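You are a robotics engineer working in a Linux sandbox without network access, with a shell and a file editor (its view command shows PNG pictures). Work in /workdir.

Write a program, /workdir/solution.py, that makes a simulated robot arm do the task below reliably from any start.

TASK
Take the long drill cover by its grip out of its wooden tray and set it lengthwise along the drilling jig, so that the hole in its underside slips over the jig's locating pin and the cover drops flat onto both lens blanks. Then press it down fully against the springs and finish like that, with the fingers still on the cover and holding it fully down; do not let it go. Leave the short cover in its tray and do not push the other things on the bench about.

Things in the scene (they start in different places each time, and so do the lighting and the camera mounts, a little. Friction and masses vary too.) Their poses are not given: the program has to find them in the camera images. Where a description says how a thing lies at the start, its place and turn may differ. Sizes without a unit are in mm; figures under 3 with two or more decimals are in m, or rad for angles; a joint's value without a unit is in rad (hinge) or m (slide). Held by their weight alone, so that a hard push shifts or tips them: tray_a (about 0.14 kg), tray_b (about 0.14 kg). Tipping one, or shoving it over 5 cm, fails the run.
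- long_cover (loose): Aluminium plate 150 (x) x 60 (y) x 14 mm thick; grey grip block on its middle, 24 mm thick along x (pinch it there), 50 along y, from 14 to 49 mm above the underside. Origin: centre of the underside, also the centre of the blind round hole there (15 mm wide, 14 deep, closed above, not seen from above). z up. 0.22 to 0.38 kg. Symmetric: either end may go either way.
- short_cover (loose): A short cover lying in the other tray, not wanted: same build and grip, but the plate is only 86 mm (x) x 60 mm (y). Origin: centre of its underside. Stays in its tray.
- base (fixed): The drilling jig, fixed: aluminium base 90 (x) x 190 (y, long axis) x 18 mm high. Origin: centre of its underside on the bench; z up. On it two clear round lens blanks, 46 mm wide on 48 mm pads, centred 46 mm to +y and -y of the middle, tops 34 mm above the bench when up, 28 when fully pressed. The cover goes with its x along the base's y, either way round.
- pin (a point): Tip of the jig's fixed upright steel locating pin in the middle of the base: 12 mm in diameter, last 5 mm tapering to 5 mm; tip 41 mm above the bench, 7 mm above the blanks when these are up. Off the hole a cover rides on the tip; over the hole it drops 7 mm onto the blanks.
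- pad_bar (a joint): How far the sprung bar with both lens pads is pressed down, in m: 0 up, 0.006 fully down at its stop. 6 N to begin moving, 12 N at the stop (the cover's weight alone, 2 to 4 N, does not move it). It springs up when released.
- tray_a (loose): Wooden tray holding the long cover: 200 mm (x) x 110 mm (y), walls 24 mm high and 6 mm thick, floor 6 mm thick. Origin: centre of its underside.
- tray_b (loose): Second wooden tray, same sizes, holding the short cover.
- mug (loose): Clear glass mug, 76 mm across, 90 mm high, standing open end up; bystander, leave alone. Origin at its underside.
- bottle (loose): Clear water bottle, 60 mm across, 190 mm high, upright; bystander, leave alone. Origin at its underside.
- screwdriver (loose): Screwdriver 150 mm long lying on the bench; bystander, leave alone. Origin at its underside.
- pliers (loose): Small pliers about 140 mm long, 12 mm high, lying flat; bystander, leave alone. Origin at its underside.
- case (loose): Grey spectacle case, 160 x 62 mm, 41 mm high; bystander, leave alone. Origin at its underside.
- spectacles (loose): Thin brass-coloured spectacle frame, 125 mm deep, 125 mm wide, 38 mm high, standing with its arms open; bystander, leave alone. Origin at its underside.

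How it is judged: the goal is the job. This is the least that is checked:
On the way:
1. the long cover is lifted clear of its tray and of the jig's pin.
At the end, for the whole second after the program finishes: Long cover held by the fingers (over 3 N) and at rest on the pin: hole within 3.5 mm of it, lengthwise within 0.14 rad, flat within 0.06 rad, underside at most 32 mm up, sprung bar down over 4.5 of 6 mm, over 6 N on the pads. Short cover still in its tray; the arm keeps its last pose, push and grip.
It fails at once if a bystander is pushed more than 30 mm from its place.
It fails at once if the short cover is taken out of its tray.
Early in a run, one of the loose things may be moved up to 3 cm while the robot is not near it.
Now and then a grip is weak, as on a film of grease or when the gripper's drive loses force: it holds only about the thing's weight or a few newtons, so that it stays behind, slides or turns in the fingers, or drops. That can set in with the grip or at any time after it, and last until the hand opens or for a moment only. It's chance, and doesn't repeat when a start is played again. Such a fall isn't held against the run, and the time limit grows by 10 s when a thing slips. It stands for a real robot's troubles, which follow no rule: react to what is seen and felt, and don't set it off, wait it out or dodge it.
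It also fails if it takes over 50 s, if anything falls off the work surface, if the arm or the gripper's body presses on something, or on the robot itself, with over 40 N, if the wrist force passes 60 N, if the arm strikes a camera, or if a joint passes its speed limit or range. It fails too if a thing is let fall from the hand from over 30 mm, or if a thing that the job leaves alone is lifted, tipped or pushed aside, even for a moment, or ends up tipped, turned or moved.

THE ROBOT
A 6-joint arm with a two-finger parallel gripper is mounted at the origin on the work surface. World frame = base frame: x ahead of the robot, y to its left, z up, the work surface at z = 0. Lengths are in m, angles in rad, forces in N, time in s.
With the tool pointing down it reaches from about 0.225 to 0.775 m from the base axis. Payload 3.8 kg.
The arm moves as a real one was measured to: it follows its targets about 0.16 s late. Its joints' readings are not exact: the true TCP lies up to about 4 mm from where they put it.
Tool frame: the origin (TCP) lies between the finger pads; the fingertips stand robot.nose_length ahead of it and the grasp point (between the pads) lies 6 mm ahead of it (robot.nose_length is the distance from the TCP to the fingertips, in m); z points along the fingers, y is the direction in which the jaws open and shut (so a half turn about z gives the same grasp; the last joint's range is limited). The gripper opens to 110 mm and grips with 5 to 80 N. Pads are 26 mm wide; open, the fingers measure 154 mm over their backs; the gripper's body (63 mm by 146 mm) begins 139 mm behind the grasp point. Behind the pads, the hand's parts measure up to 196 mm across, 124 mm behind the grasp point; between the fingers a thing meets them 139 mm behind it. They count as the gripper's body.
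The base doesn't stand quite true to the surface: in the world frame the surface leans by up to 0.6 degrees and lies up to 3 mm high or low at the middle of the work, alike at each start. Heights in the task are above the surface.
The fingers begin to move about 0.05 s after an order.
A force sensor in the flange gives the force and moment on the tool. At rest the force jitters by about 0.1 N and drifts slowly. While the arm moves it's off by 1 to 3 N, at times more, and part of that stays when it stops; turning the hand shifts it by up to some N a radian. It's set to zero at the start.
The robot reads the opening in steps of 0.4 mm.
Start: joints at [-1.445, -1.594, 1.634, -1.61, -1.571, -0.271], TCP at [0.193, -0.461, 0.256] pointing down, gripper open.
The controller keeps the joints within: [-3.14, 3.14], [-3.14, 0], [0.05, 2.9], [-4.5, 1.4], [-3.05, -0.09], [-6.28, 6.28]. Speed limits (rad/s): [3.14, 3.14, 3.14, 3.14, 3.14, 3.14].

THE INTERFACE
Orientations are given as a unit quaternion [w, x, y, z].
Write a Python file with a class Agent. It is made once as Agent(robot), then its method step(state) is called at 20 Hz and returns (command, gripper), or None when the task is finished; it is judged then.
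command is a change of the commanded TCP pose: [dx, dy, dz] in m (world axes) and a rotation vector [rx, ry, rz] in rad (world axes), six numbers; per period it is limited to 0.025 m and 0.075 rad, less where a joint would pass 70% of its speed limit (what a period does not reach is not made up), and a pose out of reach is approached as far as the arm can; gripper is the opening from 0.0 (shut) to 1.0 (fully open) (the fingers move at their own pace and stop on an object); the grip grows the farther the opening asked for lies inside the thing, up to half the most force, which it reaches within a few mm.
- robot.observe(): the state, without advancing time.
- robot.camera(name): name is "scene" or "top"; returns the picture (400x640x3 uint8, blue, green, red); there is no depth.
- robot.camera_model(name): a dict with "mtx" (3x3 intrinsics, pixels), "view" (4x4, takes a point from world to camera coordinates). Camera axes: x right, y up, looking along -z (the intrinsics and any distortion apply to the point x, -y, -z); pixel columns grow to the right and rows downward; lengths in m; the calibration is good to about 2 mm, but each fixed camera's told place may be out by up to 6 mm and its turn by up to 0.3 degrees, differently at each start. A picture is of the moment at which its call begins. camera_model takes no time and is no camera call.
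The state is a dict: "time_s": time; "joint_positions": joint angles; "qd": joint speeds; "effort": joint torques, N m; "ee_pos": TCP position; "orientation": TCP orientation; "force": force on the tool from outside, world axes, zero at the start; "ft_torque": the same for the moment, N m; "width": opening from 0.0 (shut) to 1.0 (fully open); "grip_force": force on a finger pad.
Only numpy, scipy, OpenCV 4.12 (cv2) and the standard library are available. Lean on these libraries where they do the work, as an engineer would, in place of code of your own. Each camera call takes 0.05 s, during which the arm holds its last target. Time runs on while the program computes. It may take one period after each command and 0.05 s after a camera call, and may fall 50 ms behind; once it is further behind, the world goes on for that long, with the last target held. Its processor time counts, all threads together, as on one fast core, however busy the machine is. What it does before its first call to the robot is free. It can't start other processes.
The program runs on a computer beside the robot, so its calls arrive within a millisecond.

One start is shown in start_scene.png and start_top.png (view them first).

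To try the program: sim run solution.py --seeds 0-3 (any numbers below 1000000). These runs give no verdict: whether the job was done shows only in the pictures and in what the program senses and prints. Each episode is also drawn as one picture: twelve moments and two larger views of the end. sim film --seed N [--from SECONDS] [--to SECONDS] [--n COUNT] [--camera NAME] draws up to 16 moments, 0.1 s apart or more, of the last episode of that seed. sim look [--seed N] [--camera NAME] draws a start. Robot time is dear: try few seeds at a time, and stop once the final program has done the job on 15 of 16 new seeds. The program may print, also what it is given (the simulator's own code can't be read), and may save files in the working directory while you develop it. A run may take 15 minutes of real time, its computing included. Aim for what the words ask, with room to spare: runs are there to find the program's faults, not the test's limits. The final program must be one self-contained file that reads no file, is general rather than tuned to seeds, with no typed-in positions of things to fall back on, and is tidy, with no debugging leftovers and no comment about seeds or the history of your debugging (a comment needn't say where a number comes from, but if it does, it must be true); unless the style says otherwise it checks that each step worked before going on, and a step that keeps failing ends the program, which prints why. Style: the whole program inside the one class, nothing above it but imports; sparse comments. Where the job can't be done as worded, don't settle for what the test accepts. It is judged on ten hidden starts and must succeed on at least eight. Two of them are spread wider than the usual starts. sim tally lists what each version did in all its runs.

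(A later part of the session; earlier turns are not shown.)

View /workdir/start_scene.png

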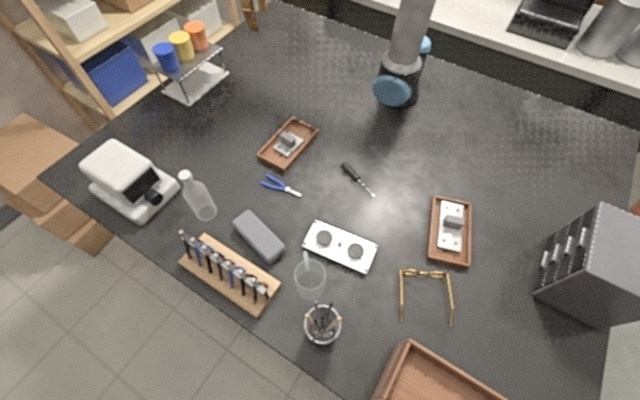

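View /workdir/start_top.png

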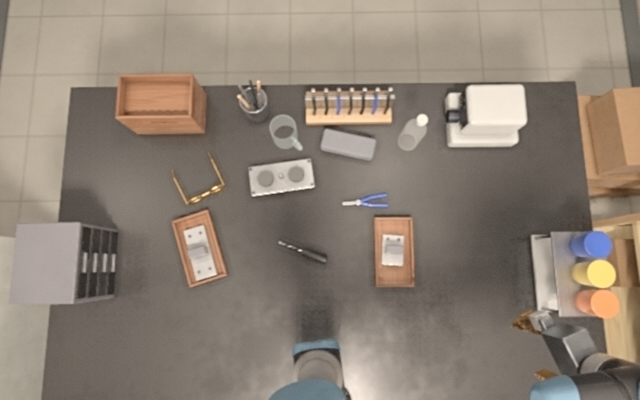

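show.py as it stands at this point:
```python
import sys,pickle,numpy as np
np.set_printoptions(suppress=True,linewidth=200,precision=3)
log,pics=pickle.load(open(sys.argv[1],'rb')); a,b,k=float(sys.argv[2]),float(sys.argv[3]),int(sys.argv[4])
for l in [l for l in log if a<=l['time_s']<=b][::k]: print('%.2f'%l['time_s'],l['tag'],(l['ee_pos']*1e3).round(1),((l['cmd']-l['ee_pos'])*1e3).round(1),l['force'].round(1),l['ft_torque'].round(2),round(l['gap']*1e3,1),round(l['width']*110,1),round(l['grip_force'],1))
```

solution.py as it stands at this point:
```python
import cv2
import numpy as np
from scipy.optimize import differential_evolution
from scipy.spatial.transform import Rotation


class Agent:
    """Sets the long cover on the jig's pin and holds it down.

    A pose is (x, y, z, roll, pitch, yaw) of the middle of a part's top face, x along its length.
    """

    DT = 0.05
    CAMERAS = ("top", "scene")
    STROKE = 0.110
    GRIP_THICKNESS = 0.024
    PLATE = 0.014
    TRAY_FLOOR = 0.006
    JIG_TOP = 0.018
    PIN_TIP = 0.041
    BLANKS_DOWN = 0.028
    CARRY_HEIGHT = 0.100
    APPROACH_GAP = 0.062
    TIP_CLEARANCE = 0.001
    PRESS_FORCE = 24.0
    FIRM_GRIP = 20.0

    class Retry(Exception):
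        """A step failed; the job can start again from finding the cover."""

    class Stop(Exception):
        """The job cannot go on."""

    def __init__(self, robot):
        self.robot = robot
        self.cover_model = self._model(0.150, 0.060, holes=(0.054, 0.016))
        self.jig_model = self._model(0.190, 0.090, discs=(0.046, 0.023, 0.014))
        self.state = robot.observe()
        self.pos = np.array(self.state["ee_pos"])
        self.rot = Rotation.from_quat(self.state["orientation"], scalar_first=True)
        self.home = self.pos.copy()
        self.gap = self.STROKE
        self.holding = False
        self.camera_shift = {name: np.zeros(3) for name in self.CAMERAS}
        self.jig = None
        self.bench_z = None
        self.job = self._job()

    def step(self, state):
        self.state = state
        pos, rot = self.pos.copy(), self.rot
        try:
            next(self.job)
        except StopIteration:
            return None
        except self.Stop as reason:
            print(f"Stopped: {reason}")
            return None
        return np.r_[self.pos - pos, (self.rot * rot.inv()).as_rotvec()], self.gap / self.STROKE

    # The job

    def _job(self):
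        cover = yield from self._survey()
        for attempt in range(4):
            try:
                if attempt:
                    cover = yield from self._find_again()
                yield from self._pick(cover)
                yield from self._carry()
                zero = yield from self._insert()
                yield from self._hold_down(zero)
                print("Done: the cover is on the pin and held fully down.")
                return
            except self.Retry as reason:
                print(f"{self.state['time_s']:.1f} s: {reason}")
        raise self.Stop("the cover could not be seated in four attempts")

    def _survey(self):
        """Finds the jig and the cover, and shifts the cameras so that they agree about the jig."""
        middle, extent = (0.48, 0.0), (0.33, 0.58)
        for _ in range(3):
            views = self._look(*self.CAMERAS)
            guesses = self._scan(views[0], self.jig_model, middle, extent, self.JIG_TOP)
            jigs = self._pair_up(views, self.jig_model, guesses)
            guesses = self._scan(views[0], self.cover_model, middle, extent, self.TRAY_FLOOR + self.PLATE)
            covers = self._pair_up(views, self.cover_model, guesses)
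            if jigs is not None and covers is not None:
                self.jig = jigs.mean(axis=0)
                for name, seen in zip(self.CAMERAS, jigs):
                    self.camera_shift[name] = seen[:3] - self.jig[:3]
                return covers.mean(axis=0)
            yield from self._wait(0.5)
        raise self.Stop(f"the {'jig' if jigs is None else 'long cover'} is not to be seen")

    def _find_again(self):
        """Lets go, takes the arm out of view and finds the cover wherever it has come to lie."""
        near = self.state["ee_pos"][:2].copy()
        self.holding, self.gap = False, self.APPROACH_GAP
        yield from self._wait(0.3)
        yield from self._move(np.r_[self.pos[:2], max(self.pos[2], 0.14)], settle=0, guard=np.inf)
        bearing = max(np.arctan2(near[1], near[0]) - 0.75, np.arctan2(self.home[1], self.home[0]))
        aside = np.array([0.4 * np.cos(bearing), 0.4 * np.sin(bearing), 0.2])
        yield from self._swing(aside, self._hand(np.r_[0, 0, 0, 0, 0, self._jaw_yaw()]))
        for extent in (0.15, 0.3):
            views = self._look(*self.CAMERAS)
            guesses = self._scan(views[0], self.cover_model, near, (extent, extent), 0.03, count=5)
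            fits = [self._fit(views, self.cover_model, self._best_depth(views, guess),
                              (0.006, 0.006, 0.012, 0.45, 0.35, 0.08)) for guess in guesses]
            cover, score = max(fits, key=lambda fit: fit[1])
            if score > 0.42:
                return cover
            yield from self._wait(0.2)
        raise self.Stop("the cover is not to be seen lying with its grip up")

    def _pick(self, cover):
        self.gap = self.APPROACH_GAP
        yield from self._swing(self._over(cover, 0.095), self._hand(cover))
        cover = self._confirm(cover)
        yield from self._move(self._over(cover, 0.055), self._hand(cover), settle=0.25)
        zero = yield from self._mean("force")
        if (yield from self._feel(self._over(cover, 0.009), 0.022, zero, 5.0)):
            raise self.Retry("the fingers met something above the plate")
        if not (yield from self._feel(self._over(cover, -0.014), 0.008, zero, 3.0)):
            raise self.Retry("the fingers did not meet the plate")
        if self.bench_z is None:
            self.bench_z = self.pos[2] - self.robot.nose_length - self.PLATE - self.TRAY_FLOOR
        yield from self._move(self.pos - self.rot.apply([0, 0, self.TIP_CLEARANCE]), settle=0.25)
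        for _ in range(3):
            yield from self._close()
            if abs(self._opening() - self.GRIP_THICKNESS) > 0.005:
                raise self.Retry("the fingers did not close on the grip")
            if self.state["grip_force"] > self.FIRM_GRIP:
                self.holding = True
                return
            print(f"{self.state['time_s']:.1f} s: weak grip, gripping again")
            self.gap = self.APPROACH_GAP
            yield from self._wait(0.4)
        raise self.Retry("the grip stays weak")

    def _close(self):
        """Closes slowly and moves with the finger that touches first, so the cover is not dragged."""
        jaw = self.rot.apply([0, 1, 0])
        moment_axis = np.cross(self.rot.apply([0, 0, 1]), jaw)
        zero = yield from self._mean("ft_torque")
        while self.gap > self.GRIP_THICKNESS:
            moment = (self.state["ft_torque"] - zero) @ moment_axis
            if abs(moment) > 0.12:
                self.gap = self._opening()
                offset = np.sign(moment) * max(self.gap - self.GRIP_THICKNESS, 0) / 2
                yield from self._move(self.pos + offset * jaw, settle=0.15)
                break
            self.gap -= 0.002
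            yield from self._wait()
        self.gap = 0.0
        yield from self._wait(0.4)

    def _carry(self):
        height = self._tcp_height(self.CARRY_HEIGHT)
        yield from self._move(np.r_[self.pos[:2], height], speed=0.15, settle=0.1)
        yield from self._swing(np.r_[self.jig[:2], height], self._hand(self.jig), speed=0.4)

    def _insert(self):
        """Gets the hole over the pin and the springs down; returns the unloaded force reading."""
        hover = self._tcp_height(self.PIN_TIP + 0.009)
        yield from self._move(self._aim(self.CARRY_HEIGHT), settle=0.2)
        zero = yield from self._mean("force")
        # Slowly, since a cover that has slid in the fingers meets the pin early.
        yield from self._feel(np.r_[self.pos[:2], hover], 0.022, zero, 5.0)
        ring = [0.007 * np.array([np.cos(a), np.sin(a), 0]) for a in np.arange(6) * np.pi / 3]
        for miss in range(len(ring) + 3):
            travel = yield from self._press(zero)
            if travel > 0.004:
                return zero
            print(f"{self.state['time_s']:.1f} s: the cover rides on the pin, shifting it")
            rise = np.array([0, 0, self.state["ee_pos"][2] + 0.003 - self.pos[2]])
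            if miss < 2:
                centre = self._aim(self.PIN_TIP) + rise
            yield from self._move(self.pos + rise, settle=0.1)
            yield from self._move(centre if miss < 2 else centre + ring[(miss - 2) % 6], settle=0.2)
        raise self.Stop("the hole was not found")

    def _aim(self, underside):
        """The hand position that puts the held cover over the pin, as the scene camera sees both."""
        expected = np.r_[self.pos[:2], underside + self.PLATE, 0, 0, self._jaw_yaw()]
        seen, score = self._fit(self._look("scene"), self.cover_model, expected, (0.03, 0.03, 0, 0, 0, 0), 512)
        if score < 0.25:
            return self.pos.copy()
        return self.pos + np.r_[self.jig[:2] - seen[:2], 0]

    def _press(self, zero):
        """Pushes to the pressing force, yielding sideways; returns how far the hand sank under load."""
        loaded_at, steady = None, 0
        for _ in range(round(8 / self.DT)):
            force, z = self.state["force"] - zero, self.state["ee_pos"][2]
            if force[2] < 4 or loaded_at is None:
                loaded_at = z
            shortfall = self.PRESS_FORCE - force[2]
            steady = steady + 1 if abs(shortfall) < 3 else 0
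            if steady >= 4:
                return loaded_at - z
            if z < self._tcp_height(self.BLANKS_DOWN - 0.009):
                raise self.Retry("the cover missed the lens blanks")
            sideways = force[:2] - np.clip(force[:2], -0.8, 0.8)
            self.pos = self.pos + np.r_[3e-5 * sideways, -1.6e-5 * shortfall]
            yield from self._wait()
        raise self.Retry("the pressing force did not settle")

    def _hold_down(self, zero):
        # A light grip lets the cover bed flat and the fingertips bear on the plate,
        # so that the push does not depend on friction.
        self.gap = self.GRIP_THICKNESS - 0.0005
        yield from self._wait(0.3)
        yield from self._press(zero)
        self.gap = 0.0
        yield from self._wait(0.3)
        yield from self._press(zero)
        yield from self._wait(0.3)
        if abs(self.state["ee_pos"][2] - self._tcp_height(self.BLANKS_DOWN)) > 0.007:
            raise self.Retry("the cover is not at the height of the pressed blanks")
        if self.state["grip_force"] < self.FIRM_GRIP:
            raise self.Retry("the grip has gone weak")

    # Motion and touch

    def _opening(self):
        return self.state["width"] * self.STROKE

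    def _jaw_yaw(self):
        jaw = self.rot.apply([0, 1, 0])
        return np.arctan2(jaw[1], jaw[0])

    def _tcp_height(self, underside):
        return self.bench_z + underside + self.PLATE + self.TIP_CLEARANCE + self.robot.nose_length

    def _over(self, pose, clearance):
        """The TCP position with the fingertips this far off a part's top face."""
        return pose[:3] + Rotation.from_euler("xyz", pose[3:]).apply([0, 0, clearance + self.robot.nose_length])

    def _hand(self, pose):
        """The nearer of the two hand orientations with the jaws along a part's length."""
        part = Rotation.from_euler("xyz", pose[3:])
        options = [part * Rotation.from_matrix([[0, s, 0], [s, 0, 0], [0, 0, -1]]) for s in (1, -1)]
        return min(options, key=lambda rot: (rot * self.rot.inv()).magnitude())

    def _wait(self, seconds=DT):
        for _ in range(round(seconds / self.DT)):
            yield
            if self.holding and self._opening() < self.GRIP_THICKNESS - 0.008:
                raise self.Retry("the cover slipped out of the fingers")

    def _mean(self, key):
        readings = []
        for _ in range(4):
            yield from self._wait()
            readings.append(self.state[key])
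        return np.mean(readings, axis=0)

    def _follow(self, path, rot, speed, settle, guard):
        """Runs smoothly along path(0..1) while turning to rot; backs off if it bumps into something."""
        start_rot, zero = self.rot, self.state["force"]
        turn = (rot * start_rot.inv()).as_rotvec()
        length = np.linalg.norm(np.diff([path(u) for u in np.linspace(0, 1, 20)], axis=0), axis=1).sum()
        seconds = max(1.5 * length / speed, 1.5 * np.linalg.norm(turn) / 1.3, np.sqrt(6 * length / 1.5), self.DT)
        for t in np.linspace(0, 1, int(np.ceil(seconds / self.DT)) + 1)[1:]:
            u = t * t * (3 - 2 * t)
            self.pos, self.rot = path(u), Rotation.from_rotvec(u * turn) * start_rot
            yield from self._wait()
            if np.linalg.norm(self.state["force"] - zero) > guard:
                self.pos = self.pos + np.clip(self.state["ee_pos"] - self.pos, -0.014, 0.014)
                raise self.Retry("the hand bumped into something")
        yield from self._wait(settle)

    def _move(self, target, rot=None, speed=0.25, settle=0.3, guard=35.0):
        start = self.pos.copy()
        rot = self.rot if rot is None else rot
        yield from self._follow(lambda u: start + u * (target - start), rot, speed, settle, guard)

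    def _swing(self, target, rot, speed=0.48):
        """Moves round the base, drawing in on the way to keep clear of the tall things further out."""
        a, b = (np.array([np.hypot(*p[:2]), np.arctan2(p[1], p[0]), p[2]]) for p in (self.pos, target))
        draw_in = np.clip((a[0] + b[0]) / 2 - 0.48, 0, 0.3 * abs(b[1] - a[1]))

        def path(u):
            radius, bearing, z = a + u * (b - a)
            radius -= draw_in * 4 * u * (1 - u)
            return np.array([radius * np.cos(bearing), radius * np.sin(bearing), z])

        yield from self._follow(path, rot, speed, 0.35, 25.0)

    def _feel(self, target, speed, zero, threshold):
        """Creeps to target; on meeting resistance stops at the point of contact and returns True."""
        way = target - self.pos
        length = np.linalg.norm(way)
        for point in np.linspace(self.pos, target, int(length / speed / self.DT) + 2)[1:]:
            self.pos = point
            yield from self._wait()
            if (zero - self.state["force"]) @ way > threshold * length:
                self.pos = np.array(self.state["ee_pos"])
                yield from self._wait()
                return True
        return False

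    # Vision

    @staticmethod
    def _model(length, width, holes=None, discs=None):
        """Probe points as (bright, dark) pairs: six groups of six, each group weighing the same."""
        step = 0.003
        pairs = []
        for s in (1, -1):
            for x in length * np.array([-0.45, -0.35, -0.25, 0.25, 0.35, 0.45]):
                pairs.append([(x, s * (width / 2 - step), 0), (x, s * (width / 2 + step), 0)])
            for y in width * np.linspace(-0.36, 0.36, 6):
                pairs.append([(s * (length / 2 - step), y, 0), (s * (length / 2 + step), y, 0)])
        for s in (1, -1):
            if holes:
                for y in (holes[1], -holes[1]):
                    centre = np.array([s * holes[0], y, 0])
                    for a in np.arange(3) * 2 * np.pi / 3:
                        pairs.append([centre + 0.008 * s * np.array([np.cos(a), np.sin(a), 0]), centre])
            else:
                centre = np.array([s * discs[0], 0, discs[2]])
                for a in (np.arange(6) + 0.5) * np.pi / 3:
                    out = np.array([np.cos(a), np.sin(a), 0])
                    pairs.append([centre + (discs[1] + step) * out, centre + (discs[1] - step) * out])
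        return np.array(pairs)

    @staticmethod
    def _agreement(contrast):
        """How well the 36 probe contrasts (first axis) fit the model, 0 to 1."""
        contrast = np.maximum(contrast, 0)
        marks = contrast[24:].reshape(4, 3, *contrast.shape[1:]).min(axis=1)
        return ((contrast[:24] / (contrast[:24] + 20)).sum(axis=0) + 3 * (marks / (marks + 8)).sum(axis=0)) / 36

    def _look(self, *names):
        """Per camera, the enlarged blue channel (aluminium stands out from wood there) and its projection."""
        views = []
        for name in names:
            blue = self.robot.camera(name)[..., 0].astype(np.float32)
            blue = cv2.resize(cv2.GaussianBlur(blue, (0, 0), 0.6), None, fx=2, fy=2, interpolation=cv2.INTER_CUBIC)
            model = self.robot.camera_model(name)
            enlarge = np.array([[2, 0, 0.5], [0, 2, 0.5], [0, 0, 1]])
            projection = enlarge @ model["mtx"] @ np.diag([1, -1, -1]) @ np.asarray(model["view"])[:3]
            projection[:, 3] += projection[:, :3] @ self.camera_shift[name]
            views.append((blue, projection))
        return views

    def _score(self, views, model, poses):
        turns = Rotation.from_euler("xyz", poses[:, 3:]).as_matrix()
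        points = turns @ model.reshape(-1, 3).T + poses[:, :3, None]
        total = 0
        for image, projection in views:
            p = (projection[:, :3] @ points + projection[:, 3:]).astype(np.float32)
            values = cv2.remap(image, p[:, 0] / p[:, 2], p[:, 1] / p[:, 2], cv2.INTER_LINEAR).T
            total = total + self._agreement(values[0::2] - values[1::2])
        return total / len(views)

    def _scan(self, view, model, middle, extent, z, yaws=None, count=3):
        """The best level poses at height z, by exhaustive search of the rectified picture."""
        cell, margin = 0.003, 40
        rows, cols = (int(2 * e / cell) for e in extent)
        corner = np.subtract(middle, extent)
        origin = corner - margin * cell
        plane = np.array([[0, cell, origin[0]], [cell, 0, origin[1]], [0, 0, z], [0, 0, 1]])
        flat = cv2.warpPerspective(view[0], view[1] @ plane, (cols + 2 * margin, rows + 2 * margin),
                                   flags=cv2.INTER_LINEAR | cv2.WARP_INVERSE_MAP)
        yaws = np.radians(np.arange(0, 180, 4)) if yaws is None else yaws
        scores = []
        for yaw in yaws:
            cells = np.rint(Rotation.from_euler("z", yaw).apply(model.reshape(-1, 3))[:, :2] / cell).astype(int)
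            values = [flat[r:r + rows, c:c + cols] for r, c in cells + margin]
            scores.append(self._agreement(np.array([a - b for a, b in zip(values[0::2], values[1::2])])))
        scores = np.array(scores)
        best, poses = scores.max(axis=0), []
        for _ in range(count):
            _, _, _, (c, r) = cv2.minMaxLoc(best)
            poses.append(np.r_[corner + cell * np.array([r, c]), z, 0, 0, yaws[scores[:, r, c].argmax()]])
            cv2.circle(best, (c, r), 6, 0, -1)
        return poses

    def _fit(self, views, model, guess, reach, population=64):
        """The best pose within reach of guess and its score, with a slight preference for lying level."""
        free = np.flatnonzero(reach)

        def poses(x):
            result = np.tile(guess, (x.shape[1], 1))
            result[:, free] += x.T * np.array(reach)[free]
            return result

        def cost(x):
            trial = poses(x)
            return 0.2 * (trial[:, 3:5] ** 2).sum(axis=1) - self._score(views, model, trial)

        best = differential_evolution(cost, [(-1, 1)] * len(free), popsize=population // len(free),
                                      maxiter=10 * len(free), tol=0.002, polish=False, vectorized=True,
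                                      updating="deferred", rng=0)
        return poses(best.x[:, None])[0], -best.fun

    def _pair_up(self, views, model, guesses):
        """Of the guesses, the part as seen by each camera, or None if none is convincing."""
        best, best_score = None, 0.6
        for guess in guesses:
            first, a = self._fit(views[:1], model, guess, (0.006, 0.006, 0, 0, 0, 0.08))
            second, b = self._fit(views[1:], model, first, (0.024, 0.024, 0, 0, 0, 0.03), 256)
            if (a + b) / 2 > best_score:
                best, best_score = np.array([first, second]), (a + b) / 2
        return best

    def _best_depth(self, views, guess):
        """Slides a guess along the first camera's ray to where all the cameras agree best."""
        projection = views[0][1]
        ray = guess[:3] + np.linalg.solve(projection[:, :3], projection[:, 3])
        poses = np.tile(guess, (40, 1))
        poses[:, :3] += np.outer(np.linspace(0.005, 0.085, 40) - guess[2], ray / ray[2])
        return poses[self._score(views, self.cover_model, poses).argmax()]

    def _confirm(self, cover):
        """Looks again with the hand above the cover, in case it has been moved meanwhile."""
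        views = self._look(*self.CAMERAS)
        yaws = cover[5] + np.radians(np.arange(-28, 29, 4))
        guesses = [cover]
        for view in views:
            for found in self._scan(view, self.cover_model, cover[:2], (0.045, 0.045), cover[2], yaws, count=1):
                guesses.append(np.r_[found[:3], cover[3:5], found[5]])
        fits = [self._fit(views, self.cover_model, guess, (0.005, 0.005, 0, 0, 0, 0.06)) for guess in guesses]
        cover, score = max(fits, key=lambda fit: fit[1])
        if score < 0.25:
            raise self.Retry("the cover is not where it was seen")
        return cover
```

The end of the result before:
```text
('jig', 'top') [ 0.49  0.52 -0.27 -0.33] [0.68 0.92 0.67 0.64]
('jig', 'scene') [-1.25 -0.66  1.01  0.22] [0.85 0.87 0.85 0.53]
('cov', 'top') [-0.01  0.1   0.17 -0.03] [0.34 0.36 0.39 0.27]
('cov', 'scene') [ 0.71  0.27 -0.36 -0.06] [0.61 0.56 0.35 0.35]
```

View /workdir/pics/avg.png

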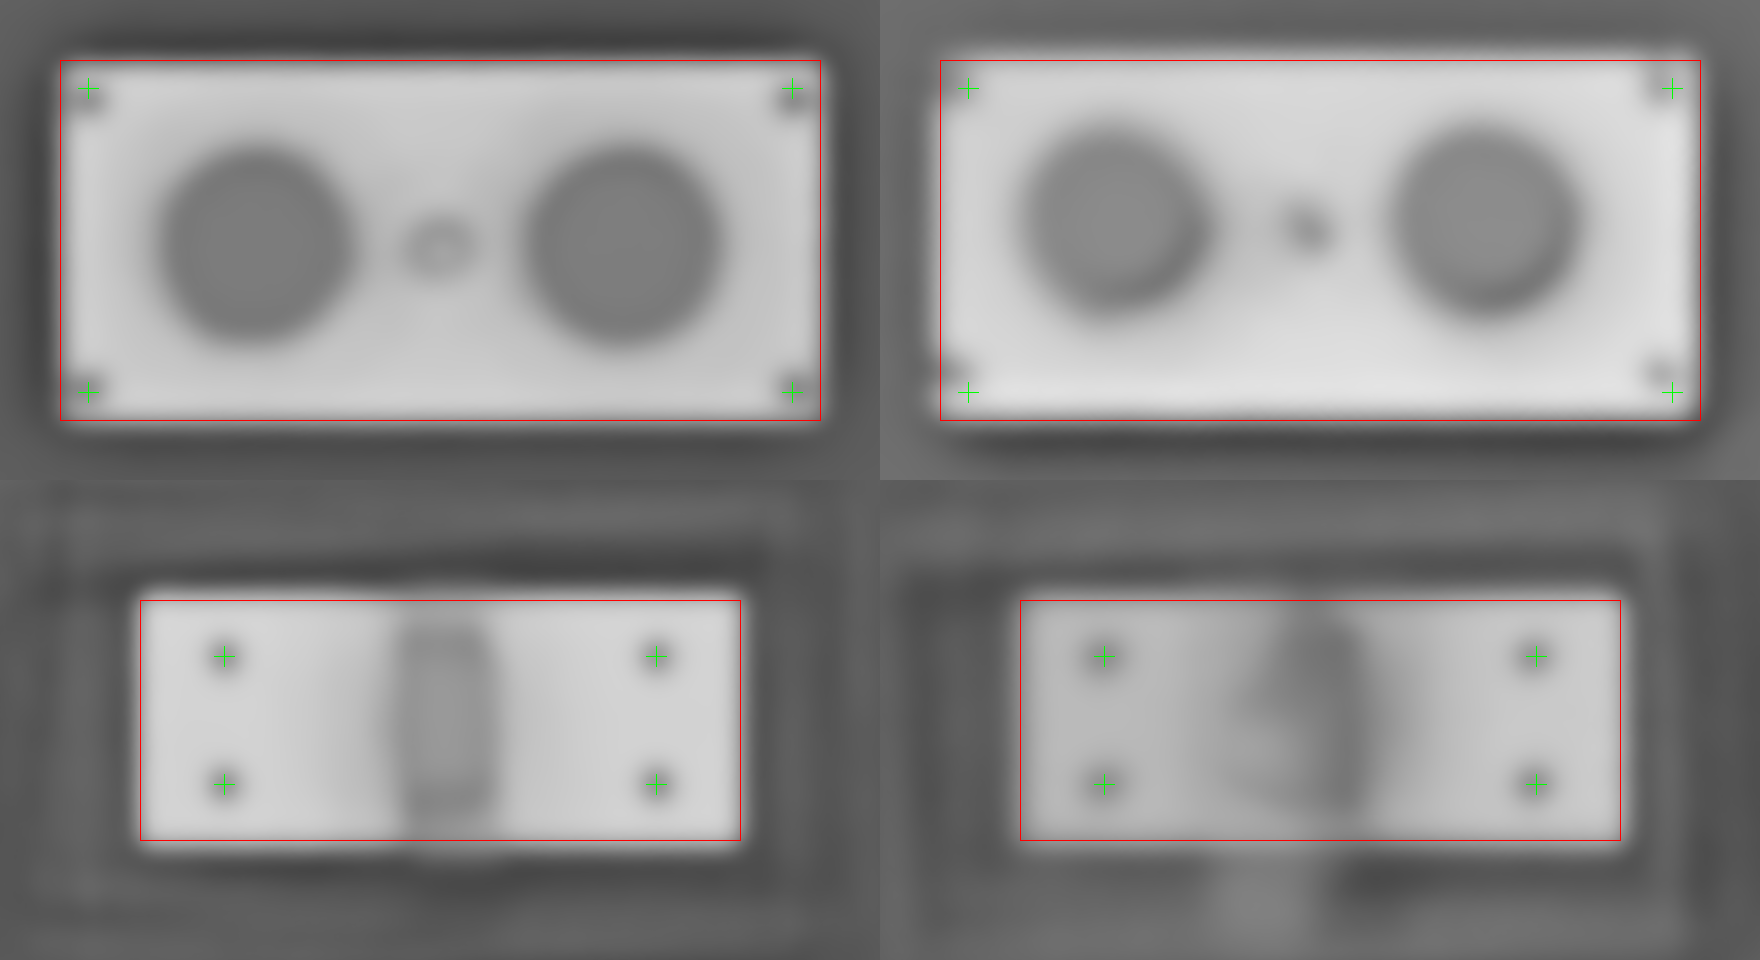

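```bash
cd /workdir; python3 - <<'E'
s=open('solution.py').read()
def rep(a,b):
    global s
    assert s.count(a)==1,a
    s=s.replace(a,b)
rep("discs=(0.046, 0.023, 0.014)","discs=(0.046, 0.024, 0.0095)")
rep('''        near = self.state["ee_pos"][:2].copy()
''','''        near = self.state["ee_pos"][:2].copy()
        if self.holding:
            yield from self._feel(np.r_[self.pos[:2], self._tcp_height(0)], 0.022, self.state["force"], 6.0)
''')
rep('''                raise self.Retry("the cover slipped''','''                self.holding = False
                raise self.Retry("the cover slipped''')
rep('''        yield from self._move(self._over(cover, 0.055), self._hand(cover), settle=0.25)
''','''        yield from self._move(self._over(cover, 0.045), self._hand(cover), settle=0.15)
''')
rep('''        for _ in range(3):
            yield from self._close()
            if abs''','''        yield from self._grip()

    def _grip(self):
        for _ in range(3):
            yield from self._close()
            if abs''')
rep('''        hover = self._tcp_height(self.PIN_TIP + 0.009)
        yield from self._move(self._aim(self.CARRY_HEIGHT), settle=0.2)
        zero = yield from self._mean("force")
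        # Slowly, since a cover that has slid in the fingers meets the pin early.
        yield from self._feel(np.r_[self.pos[:2], hover], 0.022, zero, 5.0)
''','''        hover = self.PIN_TIP + 0.007
        yield from self._move(self._aim(self.CARRY_HEIGHT) - [0, 0, 0.02], settle=0.15)
        zero = yield from self._mean("force")
        # Slowly, since a cover that has slid in the fingers meets the pin early.
        if not (yield from self._feel(np.r_[self.pos[:2], self._tcp_height(hover)], 0.022, zero, 5.0)):
            yield from self._wait(0.25)
            yield from self._move(self._aim(hover), settle=0)
''')
rep("(0.03, 0.03, 0, 0, 0, 0), 512)","(0.024, 0.024, 0, 0, 0, 0), 512)")
a=s.index("    def _hold_down"); b=s.index("    # Motion and touch")
s=s[:a]+'''    def _hold_down(self, zero):
        for _ in range(3):
            # A light grip lets the cover bed flat and the fingertips bear on the plate,
            # so that the push does not depend on friction.
            for gap in (self.GRIP_THICKNESS - 0.0003, 0.0):
                self.gap = gap
                yield from self._wait(0.3)
                yield from self._press(zero)
            yield from self._wait(0.3)
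            if abs(self.state["ee_pos"][2] - self._tcp_height(self.BLANKS_DOWN)) > 0.007:
                raise self.Retry("the cover is not at the height of the pressed blanks")
            if self.state["grip_force"] > self.FIRM_GRIP:
                return
            print(f"{self.state['time_s']:.1f} s: weak grip on the seated cover, gripping again")
            yield from self._move(self.state["ee_pos"] + [0, 0, 0.007], settle=0.2)
            self.gap = self.APPROACH_GAP
            yield from self._wait(0.4)
            yield from self._grip()
            yield from self._press(zero)
        raise self.Stop("the grip on the seated cover stays weak")

'''+s[b:]
rep("round(8 / self.DT)","round(12 / self.DT)")
open('solution.py','w').write(s)
E
OMP_NUM_THREADS=1 python3 off3.py; python3 mkdev.py; sim run dev.py --seeds 3-10 | grep -v drawn
```

```text
('jig', 'top') [ 0.09  0.41 -0.16 -0.69] [0.57 0.73 1.01 0.86]
('jig', 'scene') [-0.17  0.22  0.02 -0.55] [0.5  0.66 0.81 0.88]
('cov', 'top') [-0.01  0.1   0.17 -0.03] [0.34 0.36 0.39 0.27]
('cov', 'scene') [ 0.71  0.27 -0.36 -0.06] [0.61 0.56 0.35 0.35]
seed 3: ran (21.38 s, 1.48 s of it while the program computed)
  peaks (forces smoothed over 0.04 s; joint_speed as a share of its limit): {'wrist_N': 20.53, 'joint_speed': 0.6}
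  printed:
    2.9 confirm [387.5, -274.4, 20.0, 0.0, 0.0, 2807.7] [0.6, 0.3, -0.4]
    9.2 closed shift [-3.4, 1.2, 0.0] bench -0.0028 40.0
    12.0 aim [514.8, -3.7] d [-1.3, 1.4] 0.6847
    14.6 aim [516.1, -4.3] d [1.3, -0.5] 0.5898
    18.4 press travel 0.007 [515.4, -5.1] dz 0.0004 [-3.6, 0.7, 23.6] grip 40.0 w 21.9
    19.3 press travel 0.0008 [515.3, -5.0] dz -0.001 [-3.1, 1.1, 23.1] grip 9.7 w 23.7
    19.8 press travel -0.0 [515.3, -5.1] dz -0.001 [-1.9, 0.6, 23.0] grip 43.3 w 21.9
    Done: the cover is on the pin and held fully down.
    /workdir/data/r_1799214613577766444.pkl
seed 4: ran (22.02 s, 1.48 s of it while the program computed)
  peaks (forces smoothed over 0.04 s; joint_speed as a share of its limit): {'wrist_N': 20.7, 'joint_speed': 0.3}
  printed:
    3.0 confirm [533.4, -402.3, 20.0, 0.0, 0.0, 233.6] [-0.0, -0.7, 2.1]
    9.1 closed shift [0.0, 0.0, 0.0] bench -0.0023 40.0
    12.6 aim [626.4, 78.1] d [2.3, -0.0] 0.6062
    15.2 aim [626.2, 77.8] d [-0.2, -0.3] 0.5874
    19.0 press travel 0.0066 [625.8, 77.7] dz 0.0003 [-2.4, 0.2, 21.5] grip 40.0 w 21.9
    20.0 press travel 0.0006 [625.7, 77.7] dz -0.0009 [-2.5, 0.4, 22.8] grip 10.2 w 23.7
    20.4 press travel 0.0 [625.7, 77.7] dz -0.0009 [-1.4, 0.4, 22.8] grip 44.0 w 21.9
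    Done: the cover is on the pin and held fully down.
    /workdir/data/r_1799214612538311545.pkl
seed 5: ran (23.52 s, 1.48 s of it while the program computed)
  peaks (forces smoothed over 0.04 s; joint_speed as a share of its limit): {'wrist_N': 19.66, 'joint_speed': 0.56}
  printed:
    4.9 confirm [346.8, 388.0, 20.0, 0.0, 0.0, -16.5] [0.4, -1.0, 10.6]
    10.9 closed shift [0.0, 0.0, 0.0] bench -0.002 40.0
    14.2 aim [619.3, -28.2] d [-1.1, -2.3] 0.6683
    16.8 aim [619.5, -28.0] d [0.2, 0.1] 0.6027
    20.5 press travel 0.0068 [619.2, -28.0] dz 0.0 [-3.1, 1.3, 21.3] grip 40.0 w 21.9
    21.5 press travel 0.0006 [619.1, -28.0] dz -0.0012 [-2.0, 0.7, 22.6] grip 9.5 w 23.7
    21.9 press travel 0.0 [619.1, -28.0] dz -0.0013 [-1.8, 1.1, 23.1] grip 43.3 w 21.9
    Done: the cover is on the pin and held fully down.
    /workdir/data/r_1799214612441282041.pkl
seed 6: ran (23.25 s, 1.5 s of it while the program computed)
  peaks (forces smoothed over 0.04 s; joint_speed as a share of its limit): {'wrist_N': 19.45, 'joint_speed': 0.56}
  printed:
    4.8 confirm [540.2, 362.7, 20.0, 0.0, 0.0, 176.0] [-0.7, 0.0, -4.5]
    10.7 closed shift [0.0, 0.0, 0.0] bench -0.0011 40.0
    13.7 aim [545.5, 67.1] d [-2.2, -1.1] 0.6757
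    16.2 aim [545.1, 68.5] d [-0.4, 1.4] 0.631
    20.2 press travel 0.0068 [544.4, 67.9] dz -0.0013 [-4.1, 0.4, 22.8] grip 40.0 w 21.9
    21.2 press travel 0.0007 [544.3, 67.9] dz -0.0024 [-2.4, -0.1, 22.8] grip 9.2 w 23.7
    21.6 press travel -0.0 [544.3, 67.9] dz -0.0024 [-1.8, 0.1, 22.9] grip 43.0 w 21.9
    Done: the cover is on the pin and held fully down.
    /workdir/data/r_1799214614046761013.pkl
seed 7: ran (27.97 s, 1.57 s of it while the program computed)
  peaks (forces smoothed over 0.04 s; joint_speed as a share of its limit): {'wrist_N': 20.49, 'joint_speed': 0.38}
  printed:
    3.0 confirm [489.8, -411.2, 20.0, 0.0, 0.0, -18.5] [-0.3, 0.5, -2.1]
    9.1 closed shift [0.0, 0.0, 0.0] bench -0.0024 40.0
    12.2 aim [543.2, -36.2] d [-1.4, -1.2] 0.6827
    14.7 aim [542.7, -36.0] d [-0.4, 0.2] 0.5314
    18.5 press travel 0.0069 [542.5, -36.4] dz -0.0001 [-3.9, 1.2, 22.3] grip 40.0 w 21.9
    19.4 press travel 0.0007 [542.4, -36.4] dz -0.0014 [-2.6, 1.0, 22.7] grip 9.7 w 23.7
    20.7 press travel 0.0016 [542.4, -36.4] dz -0.0034 [-0.6, 0.8, 22.0] grip 9.8 w 24.0
    21.0 s: weak grip on the seated cover, gripping again
    23.4 closed shift [0.0, 0.0, 0.0] bench -0.0024 39.9
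    24.9 press travel 0.0055 [542.8, -36.5] dz -0.0017 [-4.0, 1.1, 23.0] grip 42.0 w 21.9
    25.9 press travel 0.0006 [542.7, -36.5] dz -0.0025 [-1.5, 0.5, 22.2] grip 9.0 w 23.7
    26.4 press travel 0.0 [542.8, -36.5] dz -0.0025 [-1.7, 1.0, 23.1] grip 44.7 w 21.9
    Done: the cover is on the pin and held fully down.
    /workdir/data/r_1799214655930270884.pkl
seed 8: ran (23.3 s, 1.6 s of it while the program computed)
  peaks (forces smoothed over 0.04 s; joint_speed as a share of its limit): {'wrist_N': 21.14, 'joint_speed': 0.37}
  printed:
    4.7 confirm [457.4, 305.6, 20.0, 0.0, 0.0, -19.8] [-0.4, -0.5, 22.3]
    10.8 closed shift [-3.6, -0.0, 0.0] bench -0.0017 39.9
    13.8 aim [463.1, 83.4] d [-4.2, -0.0] 0.6546
    16.4 aim [463.6, 84.8] d [0.5, 1.4] 0.4961
    20.4 press travel 0.0067 [462.9, 84.3] dz -0.001 [-4.8, -0.2, 23.6] grip 40.0 w 21.9
    21.2 press travel 0.0008 [462.7, 84.3] dz -0.0024 [-3.0, -0.2, 23.3] grip 10.2 w 23.7
    21.7 press travel -0.0 [462.7, 84.2] dz -0.0024 [-1.9, -0.1, 23.3] grip 43.5 w 22.2
    Done: the cover is on the pin and held fully down.
    /workdir/data/r_1799214644912068686.pkl
seed 9: ran (24.42 s, 1.68 s of it while the program computed)
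  peaks (forces smoothed over 0.04 s; joint_speed as a share of its limit): {'wrist_N': 20.3, 'joint_speed': 0.54}
  printed:
    5.0 confirm [393.9, 404.6, 20.0, 0.0, 0.0, 409.0] [0.7, -1.0, 14.1]
    11.3 closed shift [-3.3, -1.5, 0.0] bench -0.0017 40.0
    14.8 aim [508.7, -145.1] d [-5.5, -6.0] 0.6753
    17.3 aim [509.3, -145.8] d [0.6, -0.7] 0.6151
    21.4 press travel 0.0071 [507.8, -145.9] dz -0.001 [-3.8, 2.1, 23.0] grip 40.0 w 21.9
    22.4 press travel 0.0009 [507.7, -145.8] dz -0.0024 [-3.0, 1.9, 23.5] grip 9.8 w 23.7
    22.8 press travel -0.0 [507.6, -145.8] dz -0.0024 [-2.0, 1.5, 23.7] grip 43.1 w 22.2
    Done: the cover is on the pin and held fully down.
    /workdir/data/r_1799214646977357853.pkl
seed 10: ran (21.47 s, 1.67 s of it while the program computed)
  peaks (forces smoothed over 0.04 s; joint_speed as a share of its limit): {'wrist_N': 20.43, 'joint_speed': 0.25}
  printed:
    3.1 confirm [391.8, -206.0, 20.0, 0.0, 0.0, 463.1] [-0.1, 0.3, -7.1]
    9.5 closed shift [-3.2, -1.6, 0.0] bench -0.0031 40.0
    12.2 aim [606.5, 22.0] d [-5.8, -2.3] 0.6495
    14.7 aim [607.4, 19.4] d [0.9, -2.6] 0.5649
    18.5 press travel 0.0067 [606.9, 19.4] dz 0.0009 [-3.4, 1.4, 21.7] grip 40.0 w 21.9
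    19.4 press travel 0.0006 [606.8, 19.5] dz -0.0002 [-2.3, 0.9, 23.0] grip 9.9 w 23.7
    19.9 press travel 0.0 [606.8, 19.5] dz -0.0002 [-1.8, 0.9, 23.0] grip 43.6 w 21.9
    Done: the cover is on the pin and held fully down.
    /workdir/data/r_1799214643554888193.pkl
8 run
```

```bash
cd /workdir; python3 show.py data/r_1799214655930270884.pkl 18.3 26.8 2
```

```text
18.32 _insert [542.6 -36.4  65.6] [-1.   0.1 -1.5] [-6.5  2.8 18.5] [ 0.59  1.47 -0.03] 0.0 21.9 40.0
18.43 _insert [542.6 -36.4  65.5] [-1.2  0.1 -1.5] [-6.2  2.5 19.7] [ 0.64  1.37 -0.04] 0.0 21.9 40.0
18.52 _hold_down [542.5 -36.4  65.5] [-1.1  0.2 -1.5] [-4.7  3.  19.3] [ 0.6   0.94 -0.04] 23.7 21.9 40.0
18.62 _hold_down [542.4 -36.4  65.4] [-1.   0.2 -1.4] [-0.4  1.6  9.9] [ 0.22 -0.36 -0.02] 23.7 23.7 4.6
18.73 _hold_down [542.3 -36.3  65. ] [-0.9  0.1 -0.9] [0.2 1.4 9.1] [ 0.18 -0.68 -0.03] 23.7 23.7 4.2
18.82 _hold_down [542.2 -36.3  65. ] [-0.8  0.1 -1.3] [0.1 1.6 9.5] [ 0.19 -0.64 -0.01] 23.7 23.7 4.2
18.93 _hold_down [542.3 -36.4  64.9] [-0.8  0.1 -1.5] [-0.7  1.7 11.1] [ 0.24 -0.42 -0.01] 23.7 23.7 5.0
19.02 _hold_down [542.3 -36.3  64.7] [-0.9  0.1 -1.6] [-1.8  1.5 13.1] [ 0.35 -0.01 -0.01] 23.7 23.7 6.3
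19.12 _hold_down [542.4 -36.4  64.5] [-0.9  0.2 -1.7] [-2.8  1.7 15.6] [ 0.45  0.35 -0.02] 23.7 23.7 7.7
19.23 _hold_down [542.4 -36.4  64.3] [-1.   0.1 -1.6] [-3.5  2.1 17.8] [ 0.53  0.63 -0.01] 23.7 23.7 8.8
19.32 _hold_down [542.4 -36.4  64.3] [-1.1  0.2 -1.6] [-4.1  2.7 19.6] [ 0.59  0.81 -0.  ] 23.7 23.7 9.4
19.43 _hold_down [542.4 -36.4  64.2] [-1.2  0.2 -1.6] [-4.1  2.5 19.9] [ 0.59  0.79 -0.01] 0.0 23.7 9.7
19.52 _hold_down [542.4 -36.4  64.2] [-1.2  0.2 -1.6] [-3.8  2.5 19.8] [ 0.61  0.61 -0.02] 0.0 22.2 43.4
19.62 _hold_down [542.4 -36.4  64.2] [-1.2  0.2 -1.6] [-3.7  2.5 20. ] [ 0.61  0.57 -0.01] 0.0 22.2 43.4
19.73 _hold_down [542.1 -36.3  63.8] [-0.9  0.1 -1.4] [-0.7  1.6  8.8] [ 0.25 -0.23 -0.01] 0.0 23.3 13.6
19.82 _hold_down [542.  -36.3  63.5] [-0.8  0.1 -1.4] [-1.4  2.  10.3] [ 0.28 -0.11 -0.  ] 0.0 23.7 8.1
19.93 _hold_down [542.  -36.3  63.3] [-0.8  0.1 -1.6] [-1.5  2.  11. ] [ 0.31 -0.02 -0.01] 0.0 23.7 7.7
20.02 _hold_down [542.  -36.3  63.1] [-0.8  0.1 -1.6] [-2.   2.  13.1] [ 0.36  0.08 -0.02] 0.0 23.7 7.9
20.12 _hold_down [542.1 -36.3  62.9] [-0.9  0.1 -1.6] [-2.1  2.1 14.6] [ 0.4   0.15 -0.01] 0.0 24.0 8.0
20.23 _hold_down [542.2 -36.3  62.7] [-0.9  0.2 -1.6] [-1.8  2.7 15.8] [ 0.41  0.16 -0.01] 0.0 24.0 8.2
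20.32 _hold_down [542.2 -36.4  62.6] [-1.   0.2 -1.7] [-2.   2.1 16.4] [ 0.37  0.18 -0.02] 0.0 24.0 8.6
20.43 _hold_down [542.3 -36.4  62.5] [-1.1  0.2 -1.7] [-1.9  2.2 17.1] [ 0.36  0.21 -0.02] 0.0 24.0 9.0
20.52 _hold_down [542.4 -36.4  62.4] [-1.1  0.2 -1.7] [-2.4  2.2 18.1] [ 0.37  0.21 -0.02] 0.0 24.0 9.3
20.62 _hold_down [542.4 -36.4  62.3] [-1.2  0.2 -1.7] [-2.1  1.9 18.7] [ 0.37  0.22 -0.01] 0.0 24.0 9.6
20.73 _hold_down [542.4 -36.4  62.2] [-1.2  0.2 -1.7] [-2.1  2.2 19.2] [ 0.37  0.22 -0.02] 0.0 24.0 9.8
20.82 _hold_down [542.4 -36.4  62.2] [-1.2  0.2 -1.6] [-2.1  2.4 19.5] [ 0.38  0.23 -0.02] 0.0 24.0 10.0
20.93 _hold_down [542.5 -36.4  62.2] [-1.2  0.3 -1.6] [-2.3  2.1 19.7] [ 0.37  0.23 -0.02] 0.0 24.0 10.0
21.02 _hold_down [542.4 -36.4  62.2] [-1.   0.2 -0.3] [-2.2  2.1 19.8] [ 0.38  0.24 -0.01] 0.0 24.0 10.0
21.12 _hold_down [542.4 -36.4  62.3] [-0.2  0.   5.5] [-1.7  2.  17.3] [ 0.32  0.11 -0.02] 0.0 24.0 9.0
21.23 _hold_down [542.3 -36.3  64.3] [ 0.2 -0.1  4.8] [-1.2  2.1  6. ] [ 0.33 -0.06 -0.01] 0.0 24.0 3.7
21.32 _hold_down [542.5 -36.3  67.4] [-0.1 -0.1  1.7] [-1.7  2.5  4.4] [ 0.37  0.06 -0.01] 0.0 23.7 4.0
21.43 _hold_down [542.7 -36.4  68.9] [-0.2 -0.1  0.3] [-1.6  2.1  3.1] [ 0.34  0.02 -0.01] 62.0 23.7 6.3
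21.52 _hold_down [542.7 -36.4  69.3] [-0.2  0.  -0.1] [-1.5  0.9  2.6] [ 0.01  0.03 -0.03] 62.0 32.6 1.4
21.62 _hold_down [542.6 -36.5  69.4] [-0.2  0.1 -0.2] [-1.8  1.4  2.2] [ 0.01  0.03 -0.03] 62.0 57.3 1.4
21.73 _hold_down [542.6 -36.5  69.4] [-0.2  0.  -0.2] [-1.6  1.   2.7] [ 0.01  0.04 -0.02] 62.0 61.3 1.4
21.82 _hold_down [542.6 -36.5  69.4] [-0.2  0.  -0.3] [-1.4  1.1  2.7] [ 0.03  0.04 -0.02] 62.0 62.0 1.4
21.93 _hold_down [542.6 -36.5  69.4] [-0.2  0.  -0.2] [-1.5  1.   2.4] [-0.03  0.04 -0.02] 62.0 62.0 1.4
22.02 _hold_down [542.6 -36.5  69.4] [-0.2  0.1 -0.2] [-1.7  1.3  2.5] [-0.03  0.04 -0.02] 60.0 62.0 1.4
22.12 _hold_down [542.6 -36.5  69.4] [-0.2  0.1 -0.3] [-1.5  1.1  2.2] [-0.01  0.04 -0.02] 56.0 60.6 1.4
22.23 _hold_down [542.6 -36.5  69.4] [-0.2  0.  -0.2] [-1.6  1.6  2.4] [ 0.04  0.03 -0.03] 52.0 57.0 1.4
22.32 _hold_down [542.6 -36.5  69.4] [-0.2  0.  -0.2] [-1.6  1.   2.3] [ 0.04  0.03 -0.02] 48.0 53.0 1.4
22.43 _hold_down [542.7 -36.5  69.4] [-0.2  0.  -0.3] [-1.3  1.1  2.5] [ 0.04  0.03 -0.04] 44.0 49.1 1.4
22.52 _hold_down [542.6 -36.5  69.4] [-0.2  0.  -0.2] [-1.7  1.1  2.5] [ 0.03  0.04 -0.01] 40.0 45.2 1.4
22.62 _hold_down [542.7 -36.5  69.4] [-0.2  0.  -0.3] [-1.8  1.4  2.5] [ 0.02  0.03 -0.02] 36.0 41.2 1.4
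22.73 _hold_down [542.6 -36.5  69.4] [-0.2  0.  -0.2] [-1.6  1.3  2.5] [ 0.03  0.03 -0.03] 32.0 37.3 1.4
22.82 _hold_down [542.6 -36.4  69.4] [-0.2  0.  -0.2] [-1.7  1.3  2.6] [ 0.04  0.03 -0.02] 28.0 33.0 1.4
22.93 _hold_down [542.6 -36.5  69.4] [-0.2  0.1 -0.3] [-1.4  1.6  2.3] [ 0.03  0.03 -0.03] 24.0 29.0 1.4
23.02 _hold_down [542.6 -36.5  69.4] [-0.2  0.  -0.2] [-1.7  1.4  2.2] [ 0.02  0.02 -0.03] 0.0 25.1 1.4
23.12 _hold_down [542.6 -36.4  69.4] [-0.2 -0.1 -0.3] [-1.7  2.1  2.8] [ 0.3   0.01 -0.02] 0.0 21.9 39.9
23.23 _hold_down [542.7 -36.4  69.4] [-0.2 -0.1 -0.3] [-1.5  2.2  2.9] [ 0.31 -0.   -0.03] 0.0 21.9 39.9
23.32 _hold_down [542.6 -36.4  69.4] [-0.2 -0.1 -0.2] [-1.5  2.   2.7] [ 0.3   0.01 -0.02] 0.0 21.9 39.9
23.43 _hold_down [542.7 -36.4  69.4] [-0.2 -0.1 -0.8] [-2.1  2.1  2.8] [ 0.31  0.01 -0.01] 0.0 21.9 39.9
23.52 _hold_down [542.7 -36.4  69.2] [-0.2 -0.1 -1.3] [-1.9  2.2  2.7] [ 0.32  0.11 -0.03] 0.0 21.9 39.9
23.62 _hold_down [542.7 -36.4  68.8] [-0.2 -0.1 -1.4] [-1.8  2.3  3.4] [ 0.34  0.15 -0.02] 0.0 21.9 40.0
23.73 _hold_down [542.7 -36.4  68.3] [-0.2 -0.1 -1.4] [-1.9  1.9  4.5] [ 0.33  0.19 -0.01] 0.0 22.6 24.1
23.82 _hold_down [542.7 -36.4  67.8] [-0.2 -0.  -1.5] [-1.9  2.4  4.8] [ 0.34  0.2  -0.02] 0.0 22.9 21.3
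23.93 _hold_down [542.7 -36.4  67.3] [-0.3 -0.  -1.4] [-2.1  1.8  4.9] [ 0.35  0.21 -0.02] 0.0 22.9 21.3
24.02 _hold_down [542.8 -36.4  66.8] [-0.3 -0.  -1.5] [-2.8  1.8  5.7] [ 0.35  0.23 -0.02] 0.0 22.9 21.3
24.12 _hold_down [542.8 -36.4  66.3] [-0.4 -0.  -1.5] [-2.5  1.9  6.1] [ 0.36  0.22 -0.02] 0.0 22.9 21.3
24.23 _hold_down [542.8 -36.4  65.8] [-0.4 -0.  -1.5] [-2.1  2.1  6.8] [ 0.38  0.22 -0.02] 0.0 22.9 21.3
24.32 _hold_down [542.8 -36.4  65.4] [-0.4 -0.  -1.5] [-2.3  2.3  7.1] [ 0.39  0.25 -0.02] 0.0 21.9 41.5
24.43 _hold_down [542.8 -36.4  64.9] [-0.4 -0.  -1.5] [-3.   2.1  7.4] [ 0.41  0.29 -0.01] 0.0 21.9 41.5
24.52 _hold_down [542.8 -36.4  64.5] [-0.4 -0.  -1.5] [-2.7  1.8  8.1] [ 0.4   0.33 -0.02] 0.0 21.9 41.5
24.62 _hold_down [542.9 -36.4  64.1] [-0.6  0.  -1.5] [-4.4  2.6 12.6] [ 0.57  0.84 -0.02] 0.0 21.9 41.7
24.73 _hold_down [542.9 -36.4  64. ] [-0.8  0.1 -1.5] [-6.5  2.9 17.4] [ 0.74  1.49 -0.03] 0.0 21.9 41.9
24.82 _hold_down [542.9 -36.4  64. ] [-1.1  0.1 -1.5] [-6.8  3.4 20.1] [ 0.78  1.63 -0.02] 0.0 21.9 42.0
24.93 _hold_down [542.8 -36.5  63.9] [-1.2  0.2 -1.5] [-5.5  2.5 20.2] [ 0.68  1.31 -0.01] 23.7 21.9 42.0
25.02 _hold_down [542.8 -36.5  64. ] [-1.1  0.2 -1.5] [-4.3  2.3 19.8] [0.51 0.9  0.  ] 23.7 23.3 14.4
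25.12 _hold_down [542.7 -36.5  63.8] [-1.   0.2 -1.4] [-2.   1.5 14.6] [ 0.3   0.04 -0.  ] 23.7 23.7 7.1
25.23 _hold_down [542.7 -36.5  63.7] [-1.   0.2 -1.3] [-1.4  1.9 14.9] [ 0.31 -0.02 -0.01] 23.7 23.7 7.0
25.32 _hold_down [542.7 -36.5  63.7] [-1.   0.2 -1.6] [-1.7  1.9 15.2] [ 0.33  0.02 -0.01] 23.7 23.7 7.0
25.43 _hold_down [542.7 -36.5  63.6] [-1.   0.2 -1.6] [-1.6  1.9 15.6] [ 0.33  0.05 -0.01] 23.7 23.7 7.4
25.52 _hold_down [542.7 -36.5  63.5] [-1.   0.2 -1.6] [-2.   1.9 16.8] [ 0.37  0.18 -0.01] 23.7 23.7 7.8
25.62 _hold_down [542.7 -36.5  63.3] [-1.   0.2 -1.6] [-2.3  2.1 17.7] [ 0.39  0.28 -0.01] 23.7 23.7 8.2
25.73 _hold_down [542.7 -36.5  63.2] [-1.1  0.2 -1.6] [-2.7  1.8 18.1] [ 0.4   0.35 -0.01] 23.7 23.7 8.6
25.82 _hold_down [542.7 -36.5  63.1] [-1.1  0.2 -1.6] [-3.   2.  18.6] [ 0.43  0.42 -0.01] 23.7 23.7 8.8
25.93 _hold_down [542.7 -36.5  63.1] [-1.1  0.2 -1.6] [-3.   2.  19.4] [ 0.46  0.48 -0.01] 0.0 23.7 9.0
26.02 _hold_down [542.8 -36.5  63.1] [-1.2  0.2 -1.6] [-3.1  2.2 20. ] [ 0.53  0.48 -0.01] 0.0 21.9 44.7
26.12 _hold_down [542.8 -36.5  63.1] [-1.2  0.2 -1.6] [-3.3  2.1 19.9] [ 0.54  0.49 -0.02] 0.0 21.9 44.7
26.23 _hold_down [542.8 -36.5  63.1] [-1.2  0.2 -1.6] [-3.3  2.4 20.3] [ 0.53  0.49 -0.01] 0.0 21.9 44.7
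26.32 _hold_down [542.7 -36.4  63. ] [-1.2  0.2 -1.6] [-3.3  2.5 19.9] [ 0.54  0.48 -0.03] 0.0 21.9 44.7
26.43 _hold_down [542.7 -36.4  63. ] [-1.2  0.2 -1.6] [-3.1  2.2 20.1] [ 0.53  0.43 -0.  ] 0.0 21.9 44.7
26.52 _hold_down [542.7 -36.5  63.1] [-1.2  0.2 -1.6] [-2.9  2.5 20.3] [ 0.52  0.4  -0.01] 0.0 21.9 44.7
26.62 _hold_down [542.7 -36.5  63.1] [-1.2  0.2 -1.6] [-2.9  2.5 20.4] [ 0.53  0.38 -0.02] 0.0 21.9 44.7
```

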